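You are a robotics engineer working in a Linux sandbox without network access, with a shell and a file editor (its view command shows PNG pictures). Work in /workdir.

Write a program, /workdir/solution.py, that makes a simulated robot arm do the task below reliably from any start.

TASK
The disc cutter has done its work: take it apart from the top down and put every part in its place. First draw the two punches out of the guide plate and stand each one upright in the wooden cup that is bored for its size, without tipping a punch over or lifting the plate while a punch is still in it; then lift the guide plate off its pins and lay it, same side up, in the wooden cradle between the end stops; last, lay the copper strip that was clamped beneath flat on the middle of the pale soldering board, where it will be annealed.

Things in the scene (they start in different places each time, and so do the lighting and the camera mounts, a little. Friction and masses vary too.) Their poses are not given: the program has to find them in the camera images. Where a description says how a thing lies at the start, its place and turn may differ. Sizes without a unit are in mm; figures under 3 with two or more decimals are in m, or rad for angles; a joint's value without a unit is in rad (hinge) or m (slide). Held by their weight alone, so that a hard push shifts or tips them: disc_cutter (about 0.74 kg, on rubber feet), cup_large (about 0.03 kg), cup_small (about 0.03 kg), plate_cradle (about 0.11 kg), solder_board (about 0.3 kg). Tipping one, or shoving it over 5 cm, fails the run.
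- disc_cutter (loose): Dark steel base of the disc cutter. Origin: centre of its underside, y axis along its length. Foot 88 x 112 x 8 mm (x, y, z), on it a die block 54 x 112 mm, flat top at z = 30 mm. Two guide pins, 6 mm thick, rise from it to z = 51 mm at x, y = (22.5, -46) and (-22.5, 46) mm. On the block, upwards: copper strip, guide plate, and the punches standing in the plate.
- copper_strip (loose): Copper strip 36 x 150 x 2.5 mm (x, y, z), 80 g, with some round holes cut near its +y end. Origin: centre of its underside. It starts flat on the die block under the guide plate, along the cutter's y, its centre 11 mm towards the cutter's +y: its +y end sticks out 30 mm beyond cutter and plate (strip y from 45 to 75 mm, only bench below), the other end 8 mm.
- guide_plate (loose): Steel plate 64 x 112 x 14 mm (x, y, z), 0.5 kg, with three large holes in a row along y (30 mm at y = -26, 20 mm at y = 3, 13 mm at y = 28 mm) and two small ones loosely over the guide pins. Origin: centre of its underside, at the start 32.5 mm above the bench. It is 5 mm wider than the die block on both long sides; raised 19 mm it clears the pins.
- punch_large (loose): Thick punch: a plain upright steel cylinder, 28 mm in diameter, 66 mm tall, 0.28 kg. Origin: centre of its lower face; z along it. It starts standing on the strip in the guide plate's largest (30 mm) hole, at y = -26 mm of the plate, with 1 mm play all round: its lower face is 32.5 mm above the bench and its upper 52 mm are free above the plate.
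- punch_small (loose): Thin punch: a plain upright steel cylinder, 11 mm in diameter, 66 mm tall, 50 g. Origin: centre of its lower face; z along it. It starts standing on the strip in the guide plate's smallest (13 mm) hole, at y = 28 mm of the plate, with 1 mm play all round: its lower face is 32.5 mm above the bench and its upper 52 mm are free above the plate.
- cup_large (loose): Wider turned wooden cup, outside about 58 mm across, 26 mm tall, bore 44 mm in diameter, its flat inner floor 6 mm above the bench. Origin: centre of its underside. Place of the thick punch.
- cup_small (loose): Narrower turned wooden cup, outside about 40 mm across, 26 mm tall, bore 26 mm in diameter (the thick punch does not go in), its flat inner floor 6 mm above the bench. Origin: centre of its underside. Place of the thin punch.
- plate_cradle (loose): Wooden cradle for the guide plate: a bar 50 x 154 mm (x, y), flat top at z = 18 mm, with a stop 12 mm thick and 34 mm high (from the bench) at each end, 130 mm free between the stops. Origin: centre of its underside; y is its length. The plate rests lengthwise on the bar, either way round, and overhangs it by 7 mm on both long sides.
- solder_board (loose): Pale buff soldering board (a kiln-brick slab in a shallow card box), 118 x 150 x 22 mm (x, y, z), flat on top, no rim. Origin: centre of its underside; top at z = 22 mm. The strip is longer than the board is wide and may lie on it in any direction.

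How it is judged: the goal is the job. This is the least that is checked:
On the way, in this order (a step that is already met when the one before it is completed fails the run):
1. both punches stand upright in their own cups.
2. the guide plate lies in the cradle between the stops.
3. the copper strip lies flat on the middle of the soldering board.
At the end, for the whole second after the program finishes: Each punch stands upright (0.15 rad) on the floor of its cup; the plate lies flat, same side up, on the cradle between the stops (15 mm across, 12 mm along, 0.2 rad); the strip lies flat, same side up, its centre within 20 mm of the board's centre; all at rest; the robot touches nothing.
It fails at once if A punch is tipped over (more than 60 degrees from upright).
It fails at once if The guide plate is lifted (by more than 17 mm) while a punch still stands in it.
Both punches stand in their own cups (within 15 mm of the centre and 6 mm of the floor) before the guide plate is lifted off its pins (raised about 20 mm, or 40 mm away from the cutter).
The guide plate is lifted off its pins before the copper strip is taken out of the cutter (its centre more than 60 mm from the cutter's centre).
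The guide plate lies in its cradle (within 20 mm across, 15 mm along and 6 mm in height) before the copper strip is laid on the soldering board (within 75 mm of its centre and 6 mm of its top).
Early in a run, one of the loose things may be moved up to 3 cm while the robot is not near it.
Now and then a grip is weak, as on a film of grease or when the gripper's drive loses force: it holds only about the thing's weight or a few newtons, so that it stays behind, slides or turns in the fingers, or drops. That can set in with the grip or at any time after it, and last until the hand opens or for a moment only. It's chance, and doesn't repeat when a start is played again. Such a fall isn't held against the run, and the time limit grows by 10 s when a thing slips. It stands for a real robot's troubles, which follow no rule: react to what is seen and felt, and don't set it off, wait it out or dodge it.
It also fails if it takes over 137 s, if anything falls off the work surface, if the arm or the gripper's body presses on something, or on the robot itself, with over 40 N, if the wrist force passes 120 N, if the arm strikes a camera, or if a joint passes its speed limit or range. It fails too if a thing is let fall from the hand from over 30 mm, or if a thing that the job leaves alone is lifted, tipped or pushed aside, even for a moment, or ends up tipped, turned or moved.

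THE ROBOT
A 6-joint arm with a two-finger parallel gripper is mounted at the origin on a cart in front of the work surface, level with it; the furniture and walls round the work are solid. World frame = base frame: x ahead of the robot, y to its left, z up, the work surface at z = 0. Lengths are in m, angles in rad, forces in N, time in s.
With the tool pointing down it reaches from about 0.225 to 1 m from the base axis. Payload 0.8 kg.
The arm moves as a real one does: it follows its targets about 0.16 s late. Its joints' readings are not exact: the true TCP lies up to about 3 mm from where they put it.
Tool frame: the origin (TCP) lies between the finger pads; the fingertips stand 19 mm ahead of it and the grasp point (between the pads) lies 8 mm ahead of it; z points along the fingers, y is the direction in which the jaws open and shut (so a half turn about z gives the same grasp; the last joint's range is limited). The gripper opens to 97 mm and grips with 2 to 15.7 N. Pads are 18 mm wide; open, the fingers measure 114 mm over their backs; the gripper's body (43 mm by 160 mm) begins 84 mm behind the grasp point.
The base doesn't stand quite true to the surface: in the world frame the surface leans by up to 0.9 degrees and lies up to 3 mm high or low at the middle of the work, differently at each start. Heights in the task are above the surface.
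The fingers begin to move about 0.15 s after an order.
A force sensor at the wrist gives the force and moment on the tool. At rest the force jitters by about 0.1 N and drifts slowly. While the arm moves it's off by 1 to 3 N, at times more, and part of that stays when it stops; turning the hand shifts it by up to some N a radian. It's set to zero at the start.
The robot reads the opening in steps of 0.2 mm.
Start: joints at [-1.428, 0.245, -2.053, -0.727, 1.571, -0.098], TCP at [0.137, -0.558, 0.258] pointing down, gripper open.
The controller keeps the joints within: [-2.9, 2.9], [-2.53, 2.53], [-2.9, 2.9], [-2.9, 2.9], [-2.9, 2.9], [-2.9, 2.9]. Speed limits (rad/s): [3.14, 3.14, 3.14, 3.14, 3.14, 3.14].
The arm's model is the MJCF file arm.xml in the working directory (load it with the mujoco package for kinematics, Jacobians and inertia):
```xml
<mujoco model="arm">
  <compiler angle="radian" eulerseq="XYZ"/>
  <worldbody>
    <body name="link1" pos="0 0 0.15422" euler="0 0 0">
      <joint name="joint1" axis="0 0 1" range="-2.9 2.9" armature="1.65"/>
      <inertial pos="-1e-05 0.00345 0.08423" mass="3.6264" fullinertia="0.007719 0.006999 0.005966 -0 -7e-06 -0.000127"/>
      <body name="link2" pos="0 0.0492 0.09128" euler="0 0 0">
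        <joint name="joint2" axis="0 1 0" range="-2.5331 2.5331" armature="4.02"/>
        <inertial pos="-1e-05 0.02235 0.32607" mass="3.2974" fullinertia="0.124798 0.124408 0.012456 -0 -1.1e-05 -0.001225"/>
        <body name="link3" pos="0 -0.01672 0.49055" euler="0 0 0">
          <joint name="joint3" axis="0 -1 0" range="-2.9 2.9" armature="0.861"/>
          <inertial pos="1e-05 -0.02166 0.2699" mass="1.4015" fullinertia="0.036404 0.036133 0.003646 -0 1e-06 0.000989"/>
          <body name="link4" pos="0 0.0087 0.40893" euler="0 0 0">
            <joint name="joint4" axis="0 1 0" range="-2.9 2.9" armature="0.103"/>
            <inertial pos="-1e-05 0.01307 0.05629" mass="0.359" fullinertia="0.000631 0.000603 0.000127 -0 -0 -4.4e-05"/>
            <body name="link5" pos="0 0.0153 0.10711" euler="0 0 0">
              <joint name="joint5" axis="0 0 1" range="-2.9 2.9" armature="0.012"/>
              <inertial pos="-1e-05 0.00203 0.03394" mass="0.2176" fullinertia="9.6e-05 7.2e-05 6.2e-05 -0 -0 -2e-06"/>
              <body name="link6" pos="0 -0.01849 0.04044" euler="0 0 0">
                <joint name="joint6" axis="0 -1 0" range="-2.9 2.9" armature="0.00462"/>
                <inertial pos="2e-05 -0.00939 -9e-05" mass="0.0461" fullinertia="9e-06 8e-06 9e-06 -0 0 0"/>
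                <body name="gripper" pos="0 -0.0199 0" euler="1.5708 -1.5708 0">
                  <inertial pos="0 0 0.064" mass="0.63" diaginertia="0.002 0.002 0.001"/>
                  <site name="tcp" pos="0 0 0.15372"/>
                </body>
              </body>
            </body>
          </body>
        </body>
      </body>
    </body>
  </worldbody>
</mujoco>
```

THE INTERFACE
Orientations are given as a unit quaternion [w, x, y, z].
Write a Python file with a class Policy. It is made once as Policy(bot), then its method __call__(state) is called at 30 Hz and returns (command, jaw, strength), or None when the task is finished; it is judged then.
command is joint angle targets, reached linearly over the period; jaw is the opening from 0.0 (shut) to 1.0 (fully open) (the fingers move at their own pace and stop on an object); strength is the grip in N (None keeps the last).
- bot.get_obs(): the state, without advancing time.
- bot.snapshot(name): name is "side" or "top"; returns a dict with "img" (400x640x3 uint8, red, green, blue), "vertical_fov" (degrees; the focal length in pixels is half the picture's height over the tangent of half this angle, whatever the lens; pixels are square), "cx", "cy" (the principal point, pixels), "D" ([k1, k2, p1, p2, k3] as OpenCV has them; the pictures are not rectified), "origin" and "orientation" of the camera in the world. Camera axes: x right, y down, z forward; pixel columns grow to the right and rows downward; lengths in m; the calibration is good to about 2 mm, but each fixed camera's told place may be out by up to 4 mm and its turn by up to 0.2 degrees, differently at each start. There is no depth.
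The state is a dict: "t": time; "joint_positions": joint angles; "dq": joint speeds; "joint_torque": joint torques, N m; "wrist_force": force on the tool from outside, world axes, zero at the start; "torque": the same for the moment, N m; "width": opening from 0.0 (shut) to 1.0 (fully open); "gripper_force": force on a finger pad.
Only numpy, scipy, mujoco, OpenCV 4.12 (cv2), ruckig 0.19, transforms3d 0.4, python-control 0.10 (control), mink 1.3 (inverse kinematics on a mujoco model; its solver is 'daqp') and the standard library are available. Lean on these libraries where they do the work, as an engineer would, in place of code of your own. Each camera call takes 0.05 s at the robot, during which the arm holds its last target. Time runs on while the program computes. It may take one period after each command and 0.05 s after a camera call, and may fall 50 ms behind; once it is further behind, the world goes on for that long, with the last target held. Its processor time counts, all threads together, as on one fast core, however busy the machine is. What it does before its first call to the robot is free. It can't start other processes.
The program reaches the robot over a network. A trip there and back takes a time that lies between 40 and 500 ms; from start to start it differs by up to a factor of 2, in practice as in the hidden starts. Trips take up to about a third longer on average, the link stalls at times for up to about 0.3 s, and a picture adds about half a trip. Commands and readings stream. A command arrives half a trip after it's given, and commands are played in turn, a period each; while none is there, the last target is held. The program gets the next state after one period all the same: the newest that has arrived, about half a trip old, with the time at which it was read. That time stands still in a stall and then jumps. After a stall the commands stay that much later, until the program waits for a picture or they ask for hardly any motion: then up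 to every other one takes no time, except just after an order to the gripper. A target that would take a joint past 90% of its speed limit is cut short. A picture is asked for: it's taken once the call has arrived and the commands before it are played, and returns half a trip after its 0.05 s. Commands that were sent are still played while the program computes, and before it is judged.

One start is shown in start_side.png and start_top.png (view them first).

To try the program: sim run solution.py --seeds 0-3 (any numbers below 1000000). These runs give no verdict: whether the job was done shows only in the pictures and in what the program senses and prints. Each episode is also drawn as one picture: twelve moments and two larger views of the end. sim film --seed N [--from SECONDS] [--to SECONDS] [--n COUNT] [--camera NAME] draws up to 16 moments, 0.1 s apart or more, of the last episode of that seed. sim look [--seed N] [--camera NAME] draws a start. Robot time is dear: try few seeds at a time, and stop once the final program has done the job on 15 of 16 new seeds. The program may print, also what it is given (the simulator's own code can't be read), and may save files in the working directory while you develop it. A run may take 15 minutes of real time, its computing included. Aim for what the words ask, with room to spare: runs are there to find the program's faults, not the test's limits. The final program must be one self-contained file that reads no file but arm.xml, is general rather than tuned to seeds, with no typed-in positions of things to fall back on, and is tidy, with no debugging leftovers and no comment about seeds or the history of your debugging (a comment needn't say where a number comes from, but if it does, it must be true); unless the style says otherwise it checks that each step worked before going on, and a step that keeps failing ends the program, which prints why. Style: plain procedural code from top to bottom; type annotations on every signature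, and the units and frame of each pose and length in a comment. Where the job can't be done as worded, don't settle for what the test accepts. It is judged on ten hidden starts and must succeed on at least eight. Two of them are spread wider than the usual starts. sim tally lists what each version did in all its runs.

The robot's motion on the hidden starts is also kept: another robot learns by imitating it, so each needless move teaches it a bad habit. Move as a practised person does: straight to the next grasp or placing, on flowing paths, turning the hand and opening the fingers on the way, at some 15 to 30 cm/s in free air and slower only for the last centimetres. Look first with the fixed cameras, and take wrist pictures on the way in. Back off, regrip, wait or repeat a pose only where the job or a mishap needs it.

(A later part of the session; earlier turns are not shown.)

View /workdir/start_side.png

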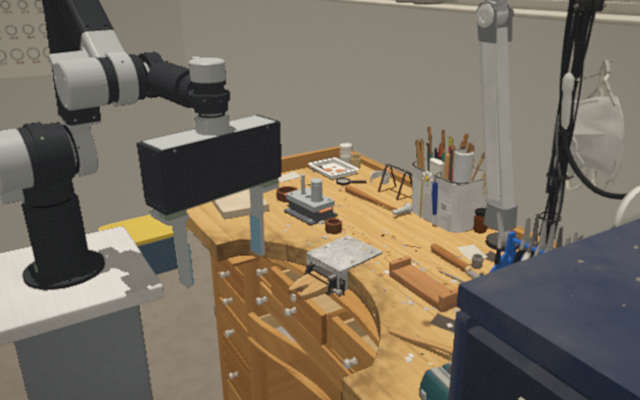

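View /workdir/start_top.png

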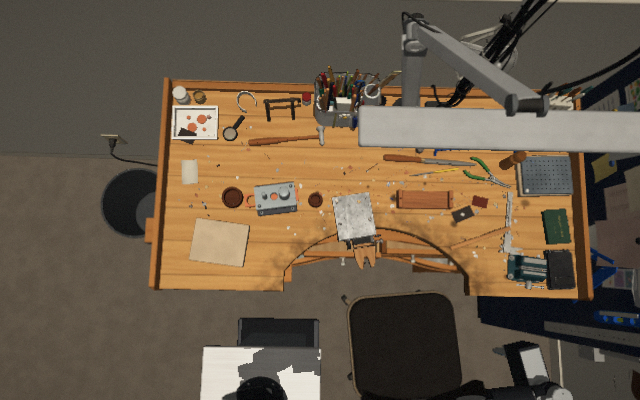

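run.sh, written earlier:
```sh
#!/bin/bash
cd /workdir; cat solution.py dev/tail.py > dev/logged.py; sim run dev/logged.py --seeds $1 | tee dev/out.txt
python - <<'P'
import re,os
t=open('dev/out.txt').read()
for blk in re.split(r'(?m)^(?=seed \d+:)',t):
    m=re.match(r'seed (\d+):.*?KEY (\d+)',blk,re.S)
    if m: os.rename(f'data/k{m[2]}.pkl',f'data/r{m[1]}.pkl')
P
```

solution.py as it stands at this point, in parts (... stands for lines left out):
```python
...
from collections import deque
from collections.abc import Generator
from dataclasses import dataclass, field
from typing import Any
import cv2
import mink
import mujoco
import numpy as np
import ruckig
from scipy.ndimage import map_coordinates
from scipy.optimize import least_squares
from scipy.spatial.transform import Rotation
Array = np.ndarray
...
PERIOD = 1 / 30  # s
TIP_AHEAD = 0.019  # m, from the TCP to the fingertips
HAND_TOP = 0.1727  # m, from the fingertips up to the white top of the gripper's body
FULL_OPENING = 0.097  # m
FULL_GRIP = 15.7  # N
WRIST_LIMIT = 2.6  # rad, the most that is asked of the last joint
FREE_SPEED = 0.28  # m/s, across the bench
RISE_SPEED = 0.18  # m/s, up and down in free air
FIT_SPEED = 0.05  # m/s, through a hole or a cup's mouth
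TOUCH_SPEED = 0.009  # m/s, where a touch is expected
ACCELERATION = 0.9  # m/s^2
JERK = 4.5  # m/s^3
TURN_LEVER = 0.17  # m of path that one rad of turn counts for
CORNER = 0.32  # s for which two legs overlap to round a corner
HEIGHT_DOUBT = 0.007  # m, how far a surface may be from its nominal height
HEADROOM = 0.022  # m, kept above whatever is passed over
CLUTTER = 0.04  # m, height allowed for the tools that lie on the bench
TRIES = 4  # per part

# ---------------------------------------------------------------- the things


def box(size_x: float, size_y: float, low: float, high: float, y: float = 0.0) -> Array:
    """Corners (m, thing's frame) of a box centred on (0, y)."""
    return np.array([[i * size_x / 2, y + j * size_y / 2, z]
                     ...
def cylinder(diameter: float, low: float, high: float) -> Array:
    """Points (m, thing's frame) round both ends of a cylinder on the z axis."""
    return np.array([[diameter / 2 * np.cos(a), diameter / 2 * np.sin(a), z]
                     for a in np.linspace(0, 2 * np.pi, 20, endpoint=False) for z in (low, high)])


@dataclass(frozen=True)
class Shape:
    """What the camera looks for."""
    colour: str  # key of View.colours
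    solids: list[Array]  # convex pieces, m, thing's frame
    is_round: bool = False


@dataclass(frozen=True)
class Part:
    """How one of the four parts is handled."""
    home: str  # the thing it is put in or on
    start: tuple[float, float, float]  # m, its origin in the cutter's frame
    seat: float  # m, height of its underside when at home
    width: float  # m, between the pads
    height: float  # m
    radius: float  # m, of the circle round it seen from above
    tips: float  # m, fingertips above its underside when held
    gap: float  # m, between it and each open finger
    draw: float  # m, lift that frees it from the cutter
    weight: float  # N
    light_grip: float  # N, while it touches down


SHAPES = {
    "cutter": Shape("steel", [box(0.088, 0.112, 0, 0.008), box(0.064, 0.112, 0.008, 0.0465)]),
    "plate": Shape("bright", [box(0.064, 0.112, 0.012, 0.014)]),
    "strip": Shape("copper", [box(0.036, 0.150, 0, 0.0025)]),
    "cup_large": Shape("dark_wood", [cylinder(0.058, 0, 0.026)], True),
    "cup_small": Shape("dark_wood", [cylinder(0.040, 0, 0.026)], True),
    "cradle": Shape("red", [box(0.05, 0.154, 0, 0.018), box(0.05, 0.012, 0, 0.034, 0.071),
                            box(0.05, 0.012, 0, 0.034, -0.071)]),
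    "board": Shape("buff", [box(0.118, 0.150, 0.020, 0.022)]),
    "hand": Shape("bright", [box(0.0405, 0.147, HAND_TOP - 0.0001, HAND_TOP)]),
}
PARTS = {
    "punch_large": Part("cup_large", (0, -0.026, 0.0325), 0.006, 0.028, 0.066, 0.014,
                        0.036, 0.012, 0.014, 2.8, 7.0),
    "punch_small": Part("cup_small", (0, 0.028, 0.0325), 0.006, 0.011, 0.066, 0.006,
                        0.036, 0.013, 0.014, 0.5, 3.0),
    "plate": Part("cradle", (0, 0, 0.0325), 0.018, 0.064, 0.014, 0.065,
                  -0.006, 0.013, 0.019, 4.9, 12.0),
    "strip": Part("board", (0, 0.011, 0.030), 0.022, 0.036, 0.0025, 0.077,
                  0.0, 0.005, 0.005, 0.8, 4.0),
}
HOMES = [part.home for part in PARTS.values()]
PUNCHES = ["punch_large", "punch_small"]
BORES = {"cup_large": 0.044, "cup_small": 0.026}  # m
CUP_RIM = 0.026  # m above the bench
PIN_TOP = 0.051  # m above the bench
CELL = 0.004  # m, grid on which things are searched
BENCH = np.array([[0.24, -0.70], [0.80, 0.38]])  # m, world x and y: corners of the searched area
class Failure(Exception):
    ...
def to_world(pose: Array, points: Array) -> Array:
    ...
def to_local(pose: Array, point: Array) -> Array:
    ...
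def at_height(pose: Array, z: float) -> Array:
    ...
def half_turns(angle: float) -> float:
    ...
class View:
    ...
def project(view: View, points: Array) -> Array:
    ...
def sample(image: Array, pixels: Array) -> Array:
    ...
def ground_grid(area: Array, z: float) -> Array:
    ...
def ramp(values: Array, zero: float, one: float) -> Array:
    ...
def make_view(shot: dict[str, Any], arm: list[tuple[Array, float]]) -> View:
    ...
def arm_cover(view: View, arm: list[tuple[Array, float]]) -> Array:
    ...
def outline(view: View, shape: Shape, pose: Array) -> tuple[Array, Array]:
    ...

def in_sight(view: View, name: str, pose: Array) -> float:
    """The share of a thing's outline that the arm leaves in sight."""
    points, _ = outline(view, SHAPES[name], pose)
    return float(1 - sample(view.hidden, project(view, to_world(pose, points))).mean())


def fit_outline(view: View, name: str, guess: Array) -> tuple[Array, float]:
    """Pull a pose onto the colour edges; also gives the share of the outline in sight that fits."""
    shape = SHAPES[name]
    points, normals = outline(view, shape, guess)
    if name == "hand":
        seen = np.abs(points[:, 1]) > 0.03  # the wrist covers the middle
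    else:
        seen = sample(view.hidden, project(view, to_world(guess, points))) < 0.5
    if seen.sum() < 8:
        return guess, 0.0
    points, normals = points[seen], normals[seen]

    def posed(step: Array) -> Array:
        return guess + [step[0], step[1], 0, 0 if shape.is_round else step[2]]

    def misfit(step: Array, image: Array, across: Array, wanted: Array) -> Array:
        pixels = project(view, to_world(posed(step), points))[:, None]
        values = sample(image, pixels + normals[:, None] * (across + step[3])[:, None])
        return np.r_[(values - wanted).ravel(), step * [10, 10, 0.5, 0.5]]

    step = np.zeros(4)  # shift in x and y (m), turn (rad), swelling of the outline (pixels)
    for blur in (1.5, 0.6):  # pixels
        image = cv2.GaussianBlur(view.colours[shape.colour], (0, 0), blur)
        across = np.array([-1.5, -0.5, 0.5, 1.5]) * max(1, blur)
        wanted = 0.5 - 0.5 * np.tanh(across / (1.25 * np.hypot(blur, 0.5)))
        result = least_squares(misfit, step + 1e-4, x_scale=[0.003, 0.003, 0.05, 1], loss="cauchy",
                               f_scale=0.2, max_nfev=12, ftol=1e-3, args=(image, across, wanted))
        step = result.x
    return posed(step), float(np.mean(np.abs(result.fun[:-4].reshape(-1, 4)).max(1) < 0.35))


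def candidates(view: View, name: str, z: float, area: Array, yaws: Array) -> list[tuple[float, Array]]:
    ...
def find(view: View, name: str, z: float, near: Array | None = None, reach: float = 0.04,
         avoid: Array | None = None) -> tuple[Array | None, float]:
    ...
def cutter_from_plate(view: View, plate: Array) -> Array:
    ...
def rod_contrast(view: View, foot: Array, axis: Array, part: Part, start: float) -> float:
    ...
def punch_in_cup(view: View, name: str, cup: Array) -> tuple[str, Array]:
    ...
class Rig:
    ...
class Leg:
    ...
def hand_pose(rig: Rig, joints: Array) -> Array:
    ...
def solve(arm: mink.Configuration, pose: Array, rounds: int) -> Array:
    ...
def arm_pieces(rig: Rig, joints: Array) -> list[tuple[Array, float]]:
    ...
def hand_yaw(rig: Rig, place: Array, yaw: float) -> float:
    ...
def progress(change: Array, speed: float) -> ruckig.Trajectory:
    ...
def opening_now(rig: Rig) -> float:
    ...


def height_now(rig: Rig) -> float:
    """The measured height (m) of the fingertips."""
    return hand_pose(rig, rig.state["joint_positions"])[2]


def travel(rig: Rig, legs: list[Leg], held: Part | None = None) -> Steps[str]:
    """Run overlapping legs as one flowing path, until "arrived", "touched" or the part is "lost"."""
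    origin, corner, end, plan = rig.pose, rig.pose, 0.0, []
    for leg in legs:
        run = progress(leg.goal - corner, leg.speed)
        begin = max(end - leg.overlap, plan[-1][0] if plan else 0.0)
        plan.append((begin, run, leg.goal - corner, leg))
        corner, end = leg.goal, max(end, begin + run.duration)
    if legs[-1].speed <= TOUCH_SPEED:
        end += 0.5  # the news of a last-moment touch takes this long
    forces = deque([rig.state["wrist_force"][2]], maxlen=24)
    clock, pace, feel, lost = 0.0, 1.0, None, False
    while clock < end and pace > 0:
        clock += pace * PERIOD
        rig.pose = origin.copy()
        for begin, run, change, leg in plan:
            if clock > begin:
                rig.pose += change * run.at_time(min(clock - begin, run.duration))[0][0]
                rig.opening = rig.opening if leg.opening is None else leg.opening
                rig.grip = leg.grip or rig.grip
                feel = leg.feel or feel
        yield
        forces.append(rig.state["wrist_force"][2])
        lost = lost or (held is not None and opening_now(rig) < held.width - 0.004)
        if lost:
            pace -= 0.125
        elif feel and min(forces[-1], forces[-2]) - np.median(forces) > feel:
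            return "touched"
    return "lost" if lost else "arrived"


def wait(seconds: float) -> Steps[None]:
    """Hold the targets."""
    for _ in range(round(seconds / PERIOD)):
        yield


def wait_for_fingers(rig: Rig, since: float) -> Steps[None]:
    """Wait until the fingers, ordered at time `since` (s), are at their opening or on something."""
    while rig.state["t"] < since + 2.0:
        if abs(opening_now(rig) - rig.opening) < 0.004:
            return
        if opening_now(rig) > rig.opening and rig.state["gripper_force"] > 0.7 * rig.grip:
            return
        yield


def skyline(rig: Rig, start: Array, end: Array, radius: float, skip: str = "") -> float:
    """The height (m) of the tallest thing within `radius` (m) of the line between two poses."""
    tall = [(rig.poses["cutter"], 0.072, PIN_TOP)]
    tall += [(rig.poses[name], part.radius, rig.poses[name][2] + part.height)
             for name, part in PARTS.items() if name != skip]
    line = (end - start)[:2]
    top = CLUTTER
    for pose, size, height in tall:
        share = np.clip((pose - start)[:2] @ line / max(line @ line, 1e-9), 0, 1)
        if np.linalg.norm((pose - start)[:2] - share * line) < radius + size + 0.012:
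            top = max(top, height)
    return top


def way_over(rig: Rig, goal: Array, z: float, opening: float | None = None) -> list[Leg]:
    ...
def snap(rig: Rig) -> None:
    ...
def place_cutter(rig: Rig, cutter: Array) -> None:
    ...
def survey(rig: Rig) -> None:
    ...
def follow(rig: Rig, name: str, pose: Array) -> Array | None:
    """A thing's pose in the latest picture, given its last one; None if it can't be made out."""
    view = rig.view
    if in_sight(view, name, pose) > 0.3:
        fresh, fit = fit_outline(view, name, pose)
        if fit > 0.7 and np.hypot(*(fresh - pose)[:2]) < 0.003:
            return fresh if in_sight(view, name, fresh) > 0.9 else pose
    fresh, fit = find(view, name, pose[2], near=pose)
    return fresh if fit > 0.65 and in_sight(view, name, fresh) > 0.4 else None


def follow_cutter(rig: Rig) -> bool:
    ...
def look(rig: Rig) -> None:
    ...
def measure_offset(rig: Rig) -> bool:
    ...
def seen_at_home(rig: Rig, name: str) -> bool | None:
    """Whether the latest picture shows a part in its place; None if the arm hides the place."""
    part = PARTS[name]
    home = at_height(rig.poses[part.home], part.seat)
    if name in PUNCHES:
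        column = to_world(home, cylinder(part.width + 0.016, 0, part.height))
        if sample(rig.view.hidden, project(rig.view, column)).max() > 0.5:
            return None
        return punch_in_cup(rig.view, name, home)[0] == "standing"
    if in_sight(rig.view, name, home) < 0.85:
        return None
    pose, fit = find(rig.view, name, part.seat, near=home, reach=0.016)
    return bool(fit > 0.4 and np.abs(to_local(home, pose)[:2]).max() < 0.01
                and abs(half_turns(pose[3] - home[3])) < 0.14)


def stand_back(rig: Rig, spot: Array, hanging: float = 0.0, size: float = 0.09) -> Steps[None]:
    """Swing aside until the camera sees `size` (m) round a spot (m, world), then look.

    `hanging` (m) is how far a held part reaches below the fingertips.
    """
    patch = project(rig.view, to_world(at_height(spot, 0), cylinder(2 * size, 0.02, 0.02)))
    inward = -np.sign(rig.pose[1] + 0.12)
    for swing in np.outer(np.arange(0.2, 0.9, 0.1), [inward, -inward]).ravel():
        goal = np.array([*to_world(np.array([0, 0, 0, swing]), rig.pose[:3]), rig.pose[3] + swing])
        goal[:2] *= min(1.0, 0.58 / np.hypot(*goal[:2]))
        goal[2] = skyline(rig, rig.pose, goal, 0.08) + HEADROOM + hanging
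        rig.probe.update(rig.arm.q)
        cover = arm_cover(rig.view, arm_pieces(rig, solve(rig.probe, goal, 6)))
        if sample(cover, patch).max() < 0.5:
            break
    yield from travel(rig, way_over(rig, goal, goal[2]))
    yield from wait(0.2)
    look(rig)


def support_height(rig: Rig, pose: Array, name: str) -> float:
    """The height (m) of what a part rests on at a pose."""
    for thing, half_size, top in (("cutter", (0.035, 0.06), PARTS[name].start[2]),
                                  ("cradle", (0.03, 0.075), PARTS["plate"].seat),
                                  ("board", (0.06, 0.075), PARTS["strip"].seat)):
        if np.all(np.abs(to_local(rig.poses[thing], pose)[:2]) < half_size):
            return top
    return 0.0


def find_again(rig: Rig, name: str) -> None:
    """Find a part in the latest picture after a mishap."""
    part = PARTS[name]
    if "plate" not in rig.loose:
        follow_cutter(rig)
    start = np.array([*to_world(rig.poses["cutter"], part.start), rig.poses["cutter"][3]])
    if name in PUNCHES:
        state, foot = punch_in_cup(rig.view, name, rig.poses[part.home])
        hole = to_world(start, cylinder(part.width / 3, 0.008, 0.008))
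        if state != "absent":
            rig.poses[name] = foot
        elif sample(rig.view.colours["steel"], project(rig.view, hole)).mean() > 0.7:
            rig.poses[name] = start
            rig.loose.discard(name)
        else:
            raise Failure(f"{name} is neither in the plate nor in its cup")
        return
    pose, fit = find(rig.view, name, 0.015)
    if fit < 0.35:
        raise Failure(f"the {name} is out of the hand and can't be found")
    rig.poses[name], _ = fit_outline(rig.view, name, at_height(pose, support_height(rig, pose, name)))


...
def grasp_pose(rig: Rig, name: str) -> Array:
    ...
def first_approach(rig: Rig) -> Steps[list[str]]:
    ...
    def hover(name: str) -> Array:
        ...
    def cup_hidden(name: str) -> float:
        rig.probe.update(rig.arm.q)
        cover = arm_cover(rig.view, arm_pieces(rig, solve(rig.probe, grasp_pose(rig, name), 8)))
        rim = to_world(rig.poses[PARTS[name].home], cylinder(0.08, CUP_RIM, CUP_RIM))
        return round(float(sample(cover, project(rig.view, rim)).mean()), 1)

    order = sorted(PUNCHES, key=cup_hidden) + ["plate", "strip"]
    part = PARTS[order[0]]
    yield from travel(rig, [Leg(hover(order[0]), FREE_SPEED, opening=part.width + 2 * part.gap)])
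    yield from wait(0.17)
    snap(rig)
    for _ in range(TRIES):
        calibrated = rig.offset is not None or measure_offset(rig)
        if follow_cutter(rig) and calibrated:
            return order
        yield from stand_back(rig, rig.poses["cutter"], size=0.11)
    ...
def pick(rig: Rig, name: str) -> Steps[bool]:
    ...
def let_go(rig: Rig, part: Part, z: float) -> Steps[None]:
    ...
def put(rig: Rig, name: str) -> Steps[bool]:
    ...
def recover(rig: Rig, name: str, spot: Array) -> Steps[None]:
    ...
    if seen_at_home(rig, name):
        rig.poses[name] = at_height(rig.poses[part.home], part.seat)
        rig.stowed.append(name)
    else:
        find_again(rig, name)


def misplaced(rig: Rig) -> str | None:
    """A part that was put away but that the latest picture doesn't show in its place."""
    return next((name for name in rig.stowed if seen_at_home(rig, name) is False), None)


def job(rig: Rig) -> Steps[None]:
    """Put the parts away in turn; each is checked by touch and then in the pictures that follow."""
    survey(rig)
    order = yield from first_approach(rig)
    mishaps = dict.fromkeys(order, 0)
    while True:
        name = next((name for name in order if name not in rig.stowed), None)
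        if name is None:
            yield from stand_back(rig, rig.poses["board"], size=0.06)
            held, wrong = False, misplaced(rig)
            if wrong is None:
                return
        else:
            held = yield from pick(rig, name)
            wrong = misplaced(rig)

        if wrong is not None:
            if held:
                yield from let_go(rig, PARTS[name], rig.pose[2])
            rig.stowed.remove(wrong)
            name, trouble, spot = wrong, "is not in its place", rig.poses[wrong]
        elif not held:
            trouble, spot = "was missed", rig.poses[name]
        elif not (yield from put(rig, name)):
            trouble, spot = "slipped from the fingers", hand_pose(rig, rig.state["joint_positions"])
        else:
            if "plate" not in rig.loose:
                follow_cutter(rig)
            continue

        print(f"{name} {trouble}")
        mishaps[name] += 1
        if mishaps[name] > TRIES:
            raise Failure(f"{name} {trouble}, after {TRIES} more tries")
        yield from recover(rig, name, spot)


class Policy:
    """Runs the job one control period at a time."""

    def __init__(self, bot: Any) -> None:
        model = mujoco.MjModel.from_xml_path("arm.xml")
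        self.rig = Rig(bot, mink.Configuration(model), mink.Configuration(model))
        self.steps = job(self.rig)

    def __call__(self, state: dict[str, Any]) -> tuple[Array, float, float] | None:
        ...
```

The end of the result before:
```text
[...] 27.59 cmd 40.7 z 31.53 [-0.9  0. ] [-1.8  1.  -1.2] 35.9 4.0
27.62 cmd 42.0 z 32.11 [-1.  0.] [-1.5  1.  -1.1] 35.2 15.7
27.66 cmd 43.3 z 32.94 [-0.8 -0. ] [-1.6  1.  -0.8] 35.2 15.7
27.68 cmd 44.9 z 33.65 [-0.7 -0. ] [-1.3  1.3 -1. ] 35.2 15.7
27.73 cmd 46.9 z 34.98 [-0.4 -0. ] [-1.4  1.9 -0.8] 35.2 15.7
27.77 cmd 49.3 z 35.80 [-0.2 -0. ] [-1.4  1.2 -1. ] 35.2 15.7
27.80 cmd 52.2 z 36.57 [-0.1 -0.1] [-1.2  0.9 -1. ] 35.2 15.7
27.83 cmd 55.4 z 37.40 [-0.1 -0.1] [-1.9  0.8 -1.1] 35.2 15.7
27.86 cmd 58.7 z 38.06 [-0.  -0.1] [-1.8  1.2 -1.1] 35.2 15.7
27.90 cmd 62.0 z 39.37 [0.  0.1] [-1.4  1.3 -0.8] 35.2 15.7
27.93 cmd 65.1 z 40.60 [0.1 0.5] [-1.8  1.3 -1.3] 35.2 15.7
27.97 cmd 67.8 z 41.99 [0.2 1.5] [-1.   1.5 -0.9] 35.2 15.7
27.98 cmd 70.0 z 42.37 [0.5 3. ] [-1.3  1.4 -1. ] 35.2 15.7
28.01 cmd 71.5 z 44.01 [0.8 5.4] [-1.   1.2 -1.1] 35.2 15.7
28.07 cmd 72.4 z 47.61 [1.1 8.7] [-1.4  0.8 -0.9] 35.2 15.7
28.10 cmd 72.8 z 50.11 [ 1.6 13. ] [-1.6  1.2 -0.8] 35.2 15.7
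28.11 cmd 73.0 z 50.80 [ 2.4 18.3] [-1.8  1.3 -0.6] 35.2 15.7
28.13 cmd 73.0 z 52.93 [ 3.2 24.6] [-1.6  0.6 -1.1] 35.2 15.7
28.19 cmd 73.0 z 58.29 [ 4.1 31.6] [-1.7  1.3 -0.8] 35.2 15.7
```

```bash
cd /workdir; python - <<'E'
s=open('solution.py').read()
def rep(a,b):
    global s
    assert s.count(a)==1,a
    s=s.replace(a,b)
def between(a,b,new):
    global s
    i=s.index(a); j=s.index(b,i); s=s[:i]+new+s[j:]
rep("0.0, 0.005, 0.005, 0.8, 4.0)","0.0, 0.005, 0.005, 0.8, 2.5)")
rep('''    """Run overlapping legs as one flowing path, until "arrived", "touched" or the part is "lost"."""''',
'''    """Run overlapping legs as one flowing path and tell how it ended.

    That is "arrived", "touched", "lost" (the held part is gone) or "weak" (the fingers lost
    their force while the held part can still go back the way it came).
    """''')
rep('''        if lost:
            pace -= 0.125
''','''        if lost:
            pace -= 0.125
        elif held and is_weak(rig, held) and clock < plan[1][0] + 0.25 and rig.pose[2] < origin[2] + 0.022:
            return "weak"
''')
rep('''def travel(''','''def is_weak(rig: Rig, part: Part) -> bool:
    """Whether the fingers press with less than the lightest grip that is ever ordered for a part."""
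    return rig.state["gripper_force"] < 0.6 * part.light_grip


def travel(''')
between("def wait_for_fingers","def skyline",'''def wait_for_fingers(rig: Rig, ordered: dict[str, Any]) -> Steps[None]:
    """Wait until the fingers are at their opening or on something; `ordered` is the state at the order."""
    still = rig.state
    while rig.state["t"] < ordered["t"] + 2.0:
        if abs(rig.state["width"] - still["width"]) > 0.004:
            still = rig.state
        stopped = abs(still["width"] - ordered["width"]) > 0.02 and rig.state["t"] > still["t"] + 0.1
        pressing = opening_now(rig) > rig.opening and rig.state["gripper_force"] > 0.7 * rig.grip
        if stopped or pressing or abs(opening_now(rig) - rig.opening) < 0.004:
            return
        yield


''')
rep("in_sight(view, name, pose) > 0.3:","in_sight(view, name, pose) > 0.18:")
rep('''        column = to_world(home, cylinder(part.width + 0.016, 0, part.height))
        if sample(rig.view.hidden, project(rig.view, column)).max() > 0.5:
            return None
''','''        if is_hidden(rig.view, to_world(home, cylinder(part.width + 0.016, 0, part.height))):
            return None
''')
rep('''def fit_outline(''','''def is_hidden(view: View, points: Array) -> bool:
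    """Whether the arm hides any of these world points (m)."""
    return bool(sample(view.hidden, project(view, points)).max() > 0.5)


def fit_outline(''')
between("def stand_back","def support_height",'''def cover_at(rig: Rig, pose: Array) -> Array:
    """The pixels that the arm would hide with the hand at a pose."""
    rig.probe.update(rig.arm.q)
    return arm_cover(rig.view, arm_pieces(rig, solve(rig.probe, pose, 6)))


def stand_back(rig: Rig, spots: list[Array], size: float, hanging: float = 0.0) -> Steps[None]:
    """Rise and swing aside until the camera sees `size` (m) round some spots (m, world), then look.

    `hanging` (m) is how far a held part reaches below the fingertips.
    """
    patch = np.vstack([cylinder(diameter, 0.02, 0.02) + [spot[0], spot[1], 0]
                       for spot in spots for diameter in (size, 2 * size)])
    bearing = np.arctan2(rig.pose[1], rig.pose[0])
    swings = [swing for swing in np.arange(-12, 13) * 0.1 if -0.9 < bearing + swing < 0.9]
    for swing in sorted(swings, key=abs):
        goal = np.array([*to_world(np.array([0, 0, 0, swing]), rig.pose[:3]), rig.pose[3] + swing])
        goal[:2] *= min(1.0, 0.58 / np.hypot(*goal[:2]))
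        goal[2] = max(rig.pose[2], skyline(rig, rig.pose, goal, 0.08) + HEADROOM + hanging)
        if sample(cover_at(rig, goal), project(rig.view, patch)).max() < 0.5:
            break
    yield from travel(rig, way_over(rig, goal, goal[2]))
    yield from wait(0.2)
    look(rig)


''')
between('''    if name in PUNCHES:
        state, foot''','''    pose, fit = find(rig.view, name, 0.015)''','''    if name in PUNCHES:
        hole = to_world(start, cylinder(part.width / 3, 0.008, 0.008))
        if not is_hidden(rig.view, hole) and sample(rig.view.colours["steel"], project(rig.view, hole)).mean() > 0.7:
            rig.poses[name] = start
            rig.loose.discard(name)
            return
        state, foot = punch_in_cup(rig.view, name, rig.poses[part.home])
        if state == "absent":
            raise Failure(f"{name} is neither in the plate nor in its cup")
        rig.poses[name] = foot
        return
''')
rep('''        rig.probe.update(rig.arm.q)
        cover = arm_cover(rig.view, arm_pieces(rig, solve(rig.probe, grasp_pose(rig, name), 8)))
''','''        cover = cover_at(rig, grasp_pose(rig, name))
''')
rep('stand_back(rig, rig.poses["cutter"], size=0.11)','stand_back(rig, [rig.poses["cutter"]], 0.11)')
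between("def pick(","def misplaced",'''def reach(rig: Rig, name: str) -> Steps[bool]:
    """Bring the open fingers round a part; tells whether their tips rest on what it lies on."""
    part = PARTS[name]
    goal = grasp_pose(rig, name)
    astray = name in rig.loose
    opening = min(part.width + 2 * (0.034 if astray and name in PUNCHES else part.gap), FULL_OPENING)
    legs = way_over(rig, goal, skyline(rig, rig.pose, goal, 0.06) + HEADROOM, opening)
    if astray:
        legs += [Leg(at_height(goal, rig.poses[name][2] + part.height + HEADROOM), RISE_SPEED)]
    speed = 2 * TOUCH_SPEED if astray else RISE_SPEED
    if name == "strip" or goal[2] < HEIGHT_DOUBT:
        legs += [Leg(goal + [0, 0, HEIGHT_DOUBT + 0.001, 0], speed, feel=5.0),
                 Leg(goal - [0, 0, HEIGHT_DOUBT + 0.003, 0], 0.8 * TOUCH_SPEED, 0.1, feel=2.0)]
    else:
        legs += [Leg(goal, speed, feel=5.0)]
    return (yield from travel(rig, legs)) == "touched"


def close_on(rig: Rig, part: Part, touching: bool) -> Steps[bool]:
    """Close the fingers, taking a picture while they move; tells whether the part is between them."""
    ordered = rig.state
    rig.opening, rig.grip = 0.0, part.light_grip if touching else FULL_GRIP
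    if touching:
        rig.pose = at_height(rig.pose, height_now(rig) + 0.0025)
    yield from wait(2 * PERIOD)
    look(rig)
    if touching:
        # Fingertips that press on the support stick; they slide shut as the hand eases off it.
        highest = rig.pose[2] + 0.009
        while opening_now(rig) > part.width + 0.001 and rig.pose[2] < highest:
            rig.pose = at_height(rig.pose, rig.pose[2] + 1.3 * TOUCH_SPEED * PERIOD)
            yield
        rig.grip = FULL_GRIP
    else:
        yield from wait_for_fingers(rig, ordered)
    return abs(opening_now(rig) - part.width) < 0.004


def let_go(rig: Rig, part: Part, looking: bool) -> Steps[None]:
    """Open the fingers, and if `looking` take a picture while they move."""
    ordered = rig.state
    rig.opening = min(part.width + 2 * max(part.gap, 0.008), FULL_OPENING)
    yield from wait(2 * PERIOD)
    if looking:
        look(rig)
    yield from wait_for_fingers(rig, ordered)


def put(rig: Rig, name: str) -> Steps[str]:
    """Draw a held part clear, carry it home, set it down by touch and let go.

    Ends as "placed", as "lost", or as "weak" with the open fingers round the part where it was.
    """
    part = PARTS[name]
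    start = rig.pose
    tips = max(part.tips, -rig.poses[name][2])  # m, fingertips above the part's underside
    legs = [Leg(start + [0, 0, part.draw, 0], FIT_SPEED)]
    for _ in range(TRIES):
        home = rig.poses[part.home].copy()
        goal = at_height(home + rig.offset, part.seat + tips)
        goal[3] = rig.pose[3] if name in PUNCHES else hand_yaw(rig, goal, home[3] + np.pi / 2)
        z = skyline(rig, rig.pose, goal, max(part.radius, 0.025), name) + HEADROOM + max(tips, 0)
        feel = max(part.weight + 1.5, 2.2)
        legs += [Leg(at_height(rig.pose, z), RISE_SPEED, 0.2), Leg(at_height(goal, z), FREE_SPEED),
                 Leg(goal + [0, 0, 0.022, 0], RISE_SPEED, feel=feel + 2),
                 Leg(goal + [0, 0, HEIGHT_DOUBT, 0], FIT_SPEED, 0.25),
                 Leg(goal - [0, 0, HEIGHT_DOUBT + 0.002, 0], TOUCH_SPEED, 0.1, grip=part.light_grip, feel=feel)]
        ending = yield from travel(rig, legs, part)
        if ending == "weak":
            yield from travel(rig, [Leg(start, FIT_SPEED)])
            yield from let_go(rig, part, False)
            return ending
        rig.loose.add(name)
        if ending == "lost":
            return ending
        landed = height_now(rig)
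        rig.pose = at_height(rig.pose, landed + 0.001)
        if landed < goal[2] + HEIGHT_DOUBT + 0.004:
            if name == "strip":  # the fingertips touch too, and would drag the board as they open
                rig.pose = at_height(rig.pose, landed + 0.005)
                yield from wait(0.13)
            rig.poses[name] = at_height(home, part.seat)
            rig.stowed.append(name)
            yield from let_go(rig, part, name != "strip")
            return "placed"

        # It touched too soon: either its home has been moved, or it has slid down in the fingers.
        print(f"{name} touched {1000 * (landed - goal[2]):.0f} mm early")
        rig.grip = FULL_GRIP
        yield from stand_back(rig, [home], part.radius + 0.05, landed - part.seat)
        if np.hypot(*(rig.poses[part.home] - home)[:2]) < 0.004:
            tips = landed - part.seat
        legs = []
    raise Failure(f"{name} keeps landing on something above its place")


def follow_cutter_parts(rig: Rig) -> None:
    """Correct the poses of what is left in the cutter, which each draw may shift a little."""
    if "plate" not in rig.loose:
        follow_cutter(rig)
    elif "strip" not in rig.loose and (pose := follow(rig, "strip", rig.poses["strip"])) is not None:
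        rig.poses["strip"] = pose


def recover(rig: Rig, name: str, spots: list[Array]) -> Steps[None]:
    """Open the hand, clear the view of some spots (m, world) and see where a part has got to."""
    part = PARTS[name]
    rig.opening = max(rig.opening, part.width + 2 * part.gap)
    yield from wait_for_fingers(rig, rig.state)
    yield from stand_back(rig, spots, part.radius + 0.06)
    if seen_at_home(rig, name):
        rig.poses[name] = at_height(rig.poses[part.home], part.seat)
        rig.stowed.append(name)
    else:
        find_again(rig, name)


''')
between("def job(","class Policy",'''def job(rig: Rig) -> Steps[None]:
    """Put the parts away in turn; each is checked by touch and then in the pictures that follow."""
    survey(rig)
    order = yield from first_approach(rig)
    mishaps = dict.fromkeys(order, 0)
    outcome = "placed"
    while True:
        name = next((name for name in order if name not in rig.stowed), None)
        held = False
        if name is None:
            yield from stand_back(rig, [rig.poses["board"]], 0.06)
        else:
            in_place = outcome == "weak" and name != "strip"
            touching = False if in_place else (yield from reach(rig, name))
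            held = yield from close_on(rig, PARTS[name], touching)

        wrong = misplaced(rig)
        if wrong is not None:
            if name is not None:
                yield from let_go(rig, PARTS[name], False)
            rig.stowed.remove(wrong)
            name, outcome = wrong, "misplaced"
        elif name is None:
            return
        else:
            outcome = (yield from put(rig, name)) if held else "missed"
        if outcome == "placed":
            follow_cutter_parts(rig)
            continue

        print(f"{name}: {MISHAPS[outcome]}")
        mishaps[name] += 1
        if mishaps[name] >= TRIES:
            raise Failure(f"{name} failed {TRIES} times; the last time {MISHAPS[outcome]}")
        if outcome == "lost":
            yield from recover(rig, name, [rig.poses[name], hand_pose(rig, rig.state["joint_positions"])])
        elif outcome != "weak":
            yield from recover(rig, name, [rig.poses[name]])


''')
rep('''TRIES = 4  # per part
''','''TRIES = 5  # per part
MISHAPS = {"missed": "the fingers closed without it", "weak": "the fingers lost their force",
           "lost": "it slipped from the fingers", "misplaced": "it was not in its place"}
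''')
open('solution.py','w').write(s)
E
dev/run.sh 4-11
```

```text
seed 4: ran (64.01 s, 1.06 s of it while the program computed)
  peaks (forces smoothed over 0.04 s; joint_speed as a share of its limit): {'wrist_N': 45.55, 'joint_speed': 0.44}
  printed:
      t=4.7 cup_large moved [-8.8 16.   0.   0. ]
      t=8.8 touched z=42.1 (goal 33.0) w=28.0
      t=15.4 touched z=41.9 (goal 33.0) w=10.9
      t=22.3 touched z=13.3 (goal 3.0) w=64.2
      t=25.9 touched z=32.9 (goal 20.0) w=46.1
      t=30.5 touched z=26.3 (goal 13.0) w=36.0
    strip: it was not in its place
      t=34.9 board moved [-2.6 -0.   0.  -2.9]
      t=39.1 touched z=9.8 (goal -10.0) w=46.1
    strip: the fingers closed without it
      t=46.5 touched z=0.7 (goal -10.0) w=46.1
      t=48.1 lost z=8.5 (goal 13.0) w=30.6
    strip: it slipped from the fingers
      t=54.3 touched z=1.2 (goal -10.0) w=46.1
    strip: the fingers closed without it
      t=61.5 touched z=1.1 (goal -10.0) w=46.1
    strip: the fingers closed without it
    stopped: strip failed 5 times; the last time the fingers closed without it
    KEY 3344976 offset [5.1 1.4]
seed 5: ran (36.33 s, 0.57 s of it while the program computed)
  peaks (forces smoothed over 0.04 s; joint_speed as a share of its limit): {'wrist_N': 22.06, 'joint_speed': 0.43}
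  printed:
      t=4.6 cup_small moved [ 18.8 -14.2   0.    0. ]
      t=9.1 touched z=38.9 (goal 33.0) w=28.0
      t=15.8 touched z=43.7 (goal 33.0) w=10.9
      t=24.1 touched z=7.9 (goal 3.0) w=64.2
      t=28.8 touched z=31.0 (goal 20.0) w=46.1
      t=32.7 touched z=24.7 (goal 13.0) w=36.0
    done: every part is in its place
    KEY 2968315 offset [2.6 2.6]
seed 6: ran (57.69 s, 0.72 s of it while the program computed)
  peaks (forces smoothed over 0.04 s; joint_speed as a share of its limit): {'wrist_N': 46.08, 'joint_speed': 0.45}
  printed:
      t=4.5 cup_large moved [-17.5  -9.8   0.    0. ]
      t=8.6 touched z=40.7 (goal 33.0) w=28.0
      t=15.7 touched z=41.2 (goal 33.0) w=10.9
      t=23.1 touched z=14.0 (goal 3.0) w=64.2
      t=26.7 touched z=33.7 (goal 20.0) w=46.1
      t=28.1 lost z=47.4 (goal 13.0) w=0.5
    strip: it slipped from the fingers
      t=33.8 touched z=25.5 (goal -10.0) w=46.1
      t=35.0 lost z=31.7 (goal 13.0) w=29.7
    strip: it slipped from the fingers
      t=41.5 touched z=3.0 (goal -10.0) w=46.1
    strip: the fingers closed without it
      t=48.4 touched z=7.4 (goal -10.0) w=46.1
    strip: the fingers closed without it
      t=55.0 touched z=7.4 (goal -10.0) w=46.1
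    strip: the fingers closed without it
    stopped: strip failed 5 times; the last time the fingers closed without it
    KEY 3197935 offset [0.8 2.7]
seed 7: ran (37.14 s, 0.46 s of it while the program computed)
  peaks (forces smoothed over 0.04 s; joint_speed as a share of its limit): {'wrist_N': 24.86, 'joint_speed': 0.46}
  printed:
      t=4.9 board moved [22.9  8.   0.   0.3]
      t=8.6 touched z=44.6 (goal 33.0) w=10.9
      t=15.7 touched z=40.9 (goal 33.0) w=28.0
      t=22.8 touched z=12.5 (goal 3.0) w=64.2
      t=26.3 touched z=33.5 (goal 20.0) w=46.1
      t=30.7 lost z=30.2 (goal 13.0) w=0.5
    strip: it slipped from the fingers
    done: every part is in its place
    KEY 3132769 offset [0.8 1.8]
seed 8: ran (44.68 s, 0.57 s of it while the program computed)
  peaks (forces smoothed over 0.04 s; joint_speed as a share of its limit): {'wrist_N': 28.18, 'joint_speed': 0.4}
  printed:
      t=5.1 cup_large moved [17.2  4.8  0.   0. ]
      t=9.7 touched z=41.5 (goal 33.0) w=28.0
      t=16.6 touched z=42.6 (goal 33.0) w=10.9
      t=23.2 touched z=17.5 (goal 3.0) w=64.2
      t=27.4 touched z=29.8 (goal 20.0) w=46.1
      t=28.8 lost z=39.4 (goal 13.0) w=0.5
    strip: it slipped from the fingers
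      t=35.2 touched z=29.8 (goal 20.0) w=46.1
      t=40.7 touched z=22.6 (goal 13.0) w=36.0
    done: every part is in its place
    KEY 3024705 offset [1.8 3.6]
seed 9: ran (34.97 s, 0.38 s of it while the program computed)
  peaks (forces smoothed over 0.04 s; joint_speed as a share of its limit): {'wrist_N': 22.2, 'joint_speed': 0.47}
  printed:
      t=4.6 cup_small moved [-13.6  19.5   0.    0. ]
      t=8.5 touched z=40.7 (goal 33.0) w=10.9
      t=15.1 touched z=42.1 (goal 33.0) w=28.0
      t=22.5 touched z=15.0 (goal 3.0) w=64.2
      t=27.2 touched z=29.6 (goal 20.0) w=46.1
      t=31.4 touched z=21.0 (goal 13.0) w=36.0
    done: every part is in its place
    KEY 3065777 offset [-4.5 -0.1]
seed 10: ran (35.46 s, 0.35 s of it while the program computed)
  peaks (forces smoothed over 0.04 s; joint_speed as a share of its limit): {'wrist_N': 25.83, 'joint_speed': 0.45}
  printed:
      t=4.3 board moved [-13.9  10.1   0.    2.7]
      t=8.9 touched z=43.0 (goal 33.0) w=28.0
      t=16.1 touched z=39.9 (goal 33.0) w=10.9
      t=23.8 touched z=11.4 (goal 3.0) w=64.2
      t=27.9 touched z=32.4 (goal 20.0) w=46.1
      t=31.9 touched z=26.6 (goal 13.0) w=36.0
    done: every part is in its place
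    KEY 3229415 offset [1.4 1.2]
seed 11: ran (45.28 s, 0.42 s of it while the program computed)
  peaks (forces smoothed over 0.04 s; joint_speed as a share of its limit): {'wrist_N': 33.54, 'joint_speed': 0.45}
  printed:
      t=4.4 cup_large moved [  5.5 -21.    0.    0. ]
      t=8.3 touched z=43.7 (goal 33.0) w=28.0
      t=15.0 touched z=41.4 (goal 33.0) w=10.9
      t=22.5 touched z=14.7 (goal 3.0) w=64.2
      t=27.4 touched z=27.7 (goal 20.0) w=45.9
      t=28.7 lost z=38.0 (goal 13.0) w=0.5
    strip: it slipped from the fingers
      t=36.4 touched z=27.5 (goal 20.0) w=46.1
      t=41.5 touched z=17.8 (goal 13.0) w=35.9
    done: every part is in its place
    KEY 2906397 offset [5.9 1.9]
seed 4 drawn, picture: /workdir/pics/film_31_4.png
seed 5 drawn, picture: /workdir/pics/film_31_5.png
seed 6 drawn, picture: /workdir/pics/film_31_6.png
seed 7 drawn, picture: /workdir/pics/film_31_7.png
seed 8 drawn, picture: /workdir/pics/film_31_8.png
seed 9 drawn, picture: /workdir/pics/film_31_9.png
seed 10 drawn, picture: /workdir/pics/film_31_10.png
seed 11 drawn, picture: /workdir/pics/film_31_11.png
8 run
```

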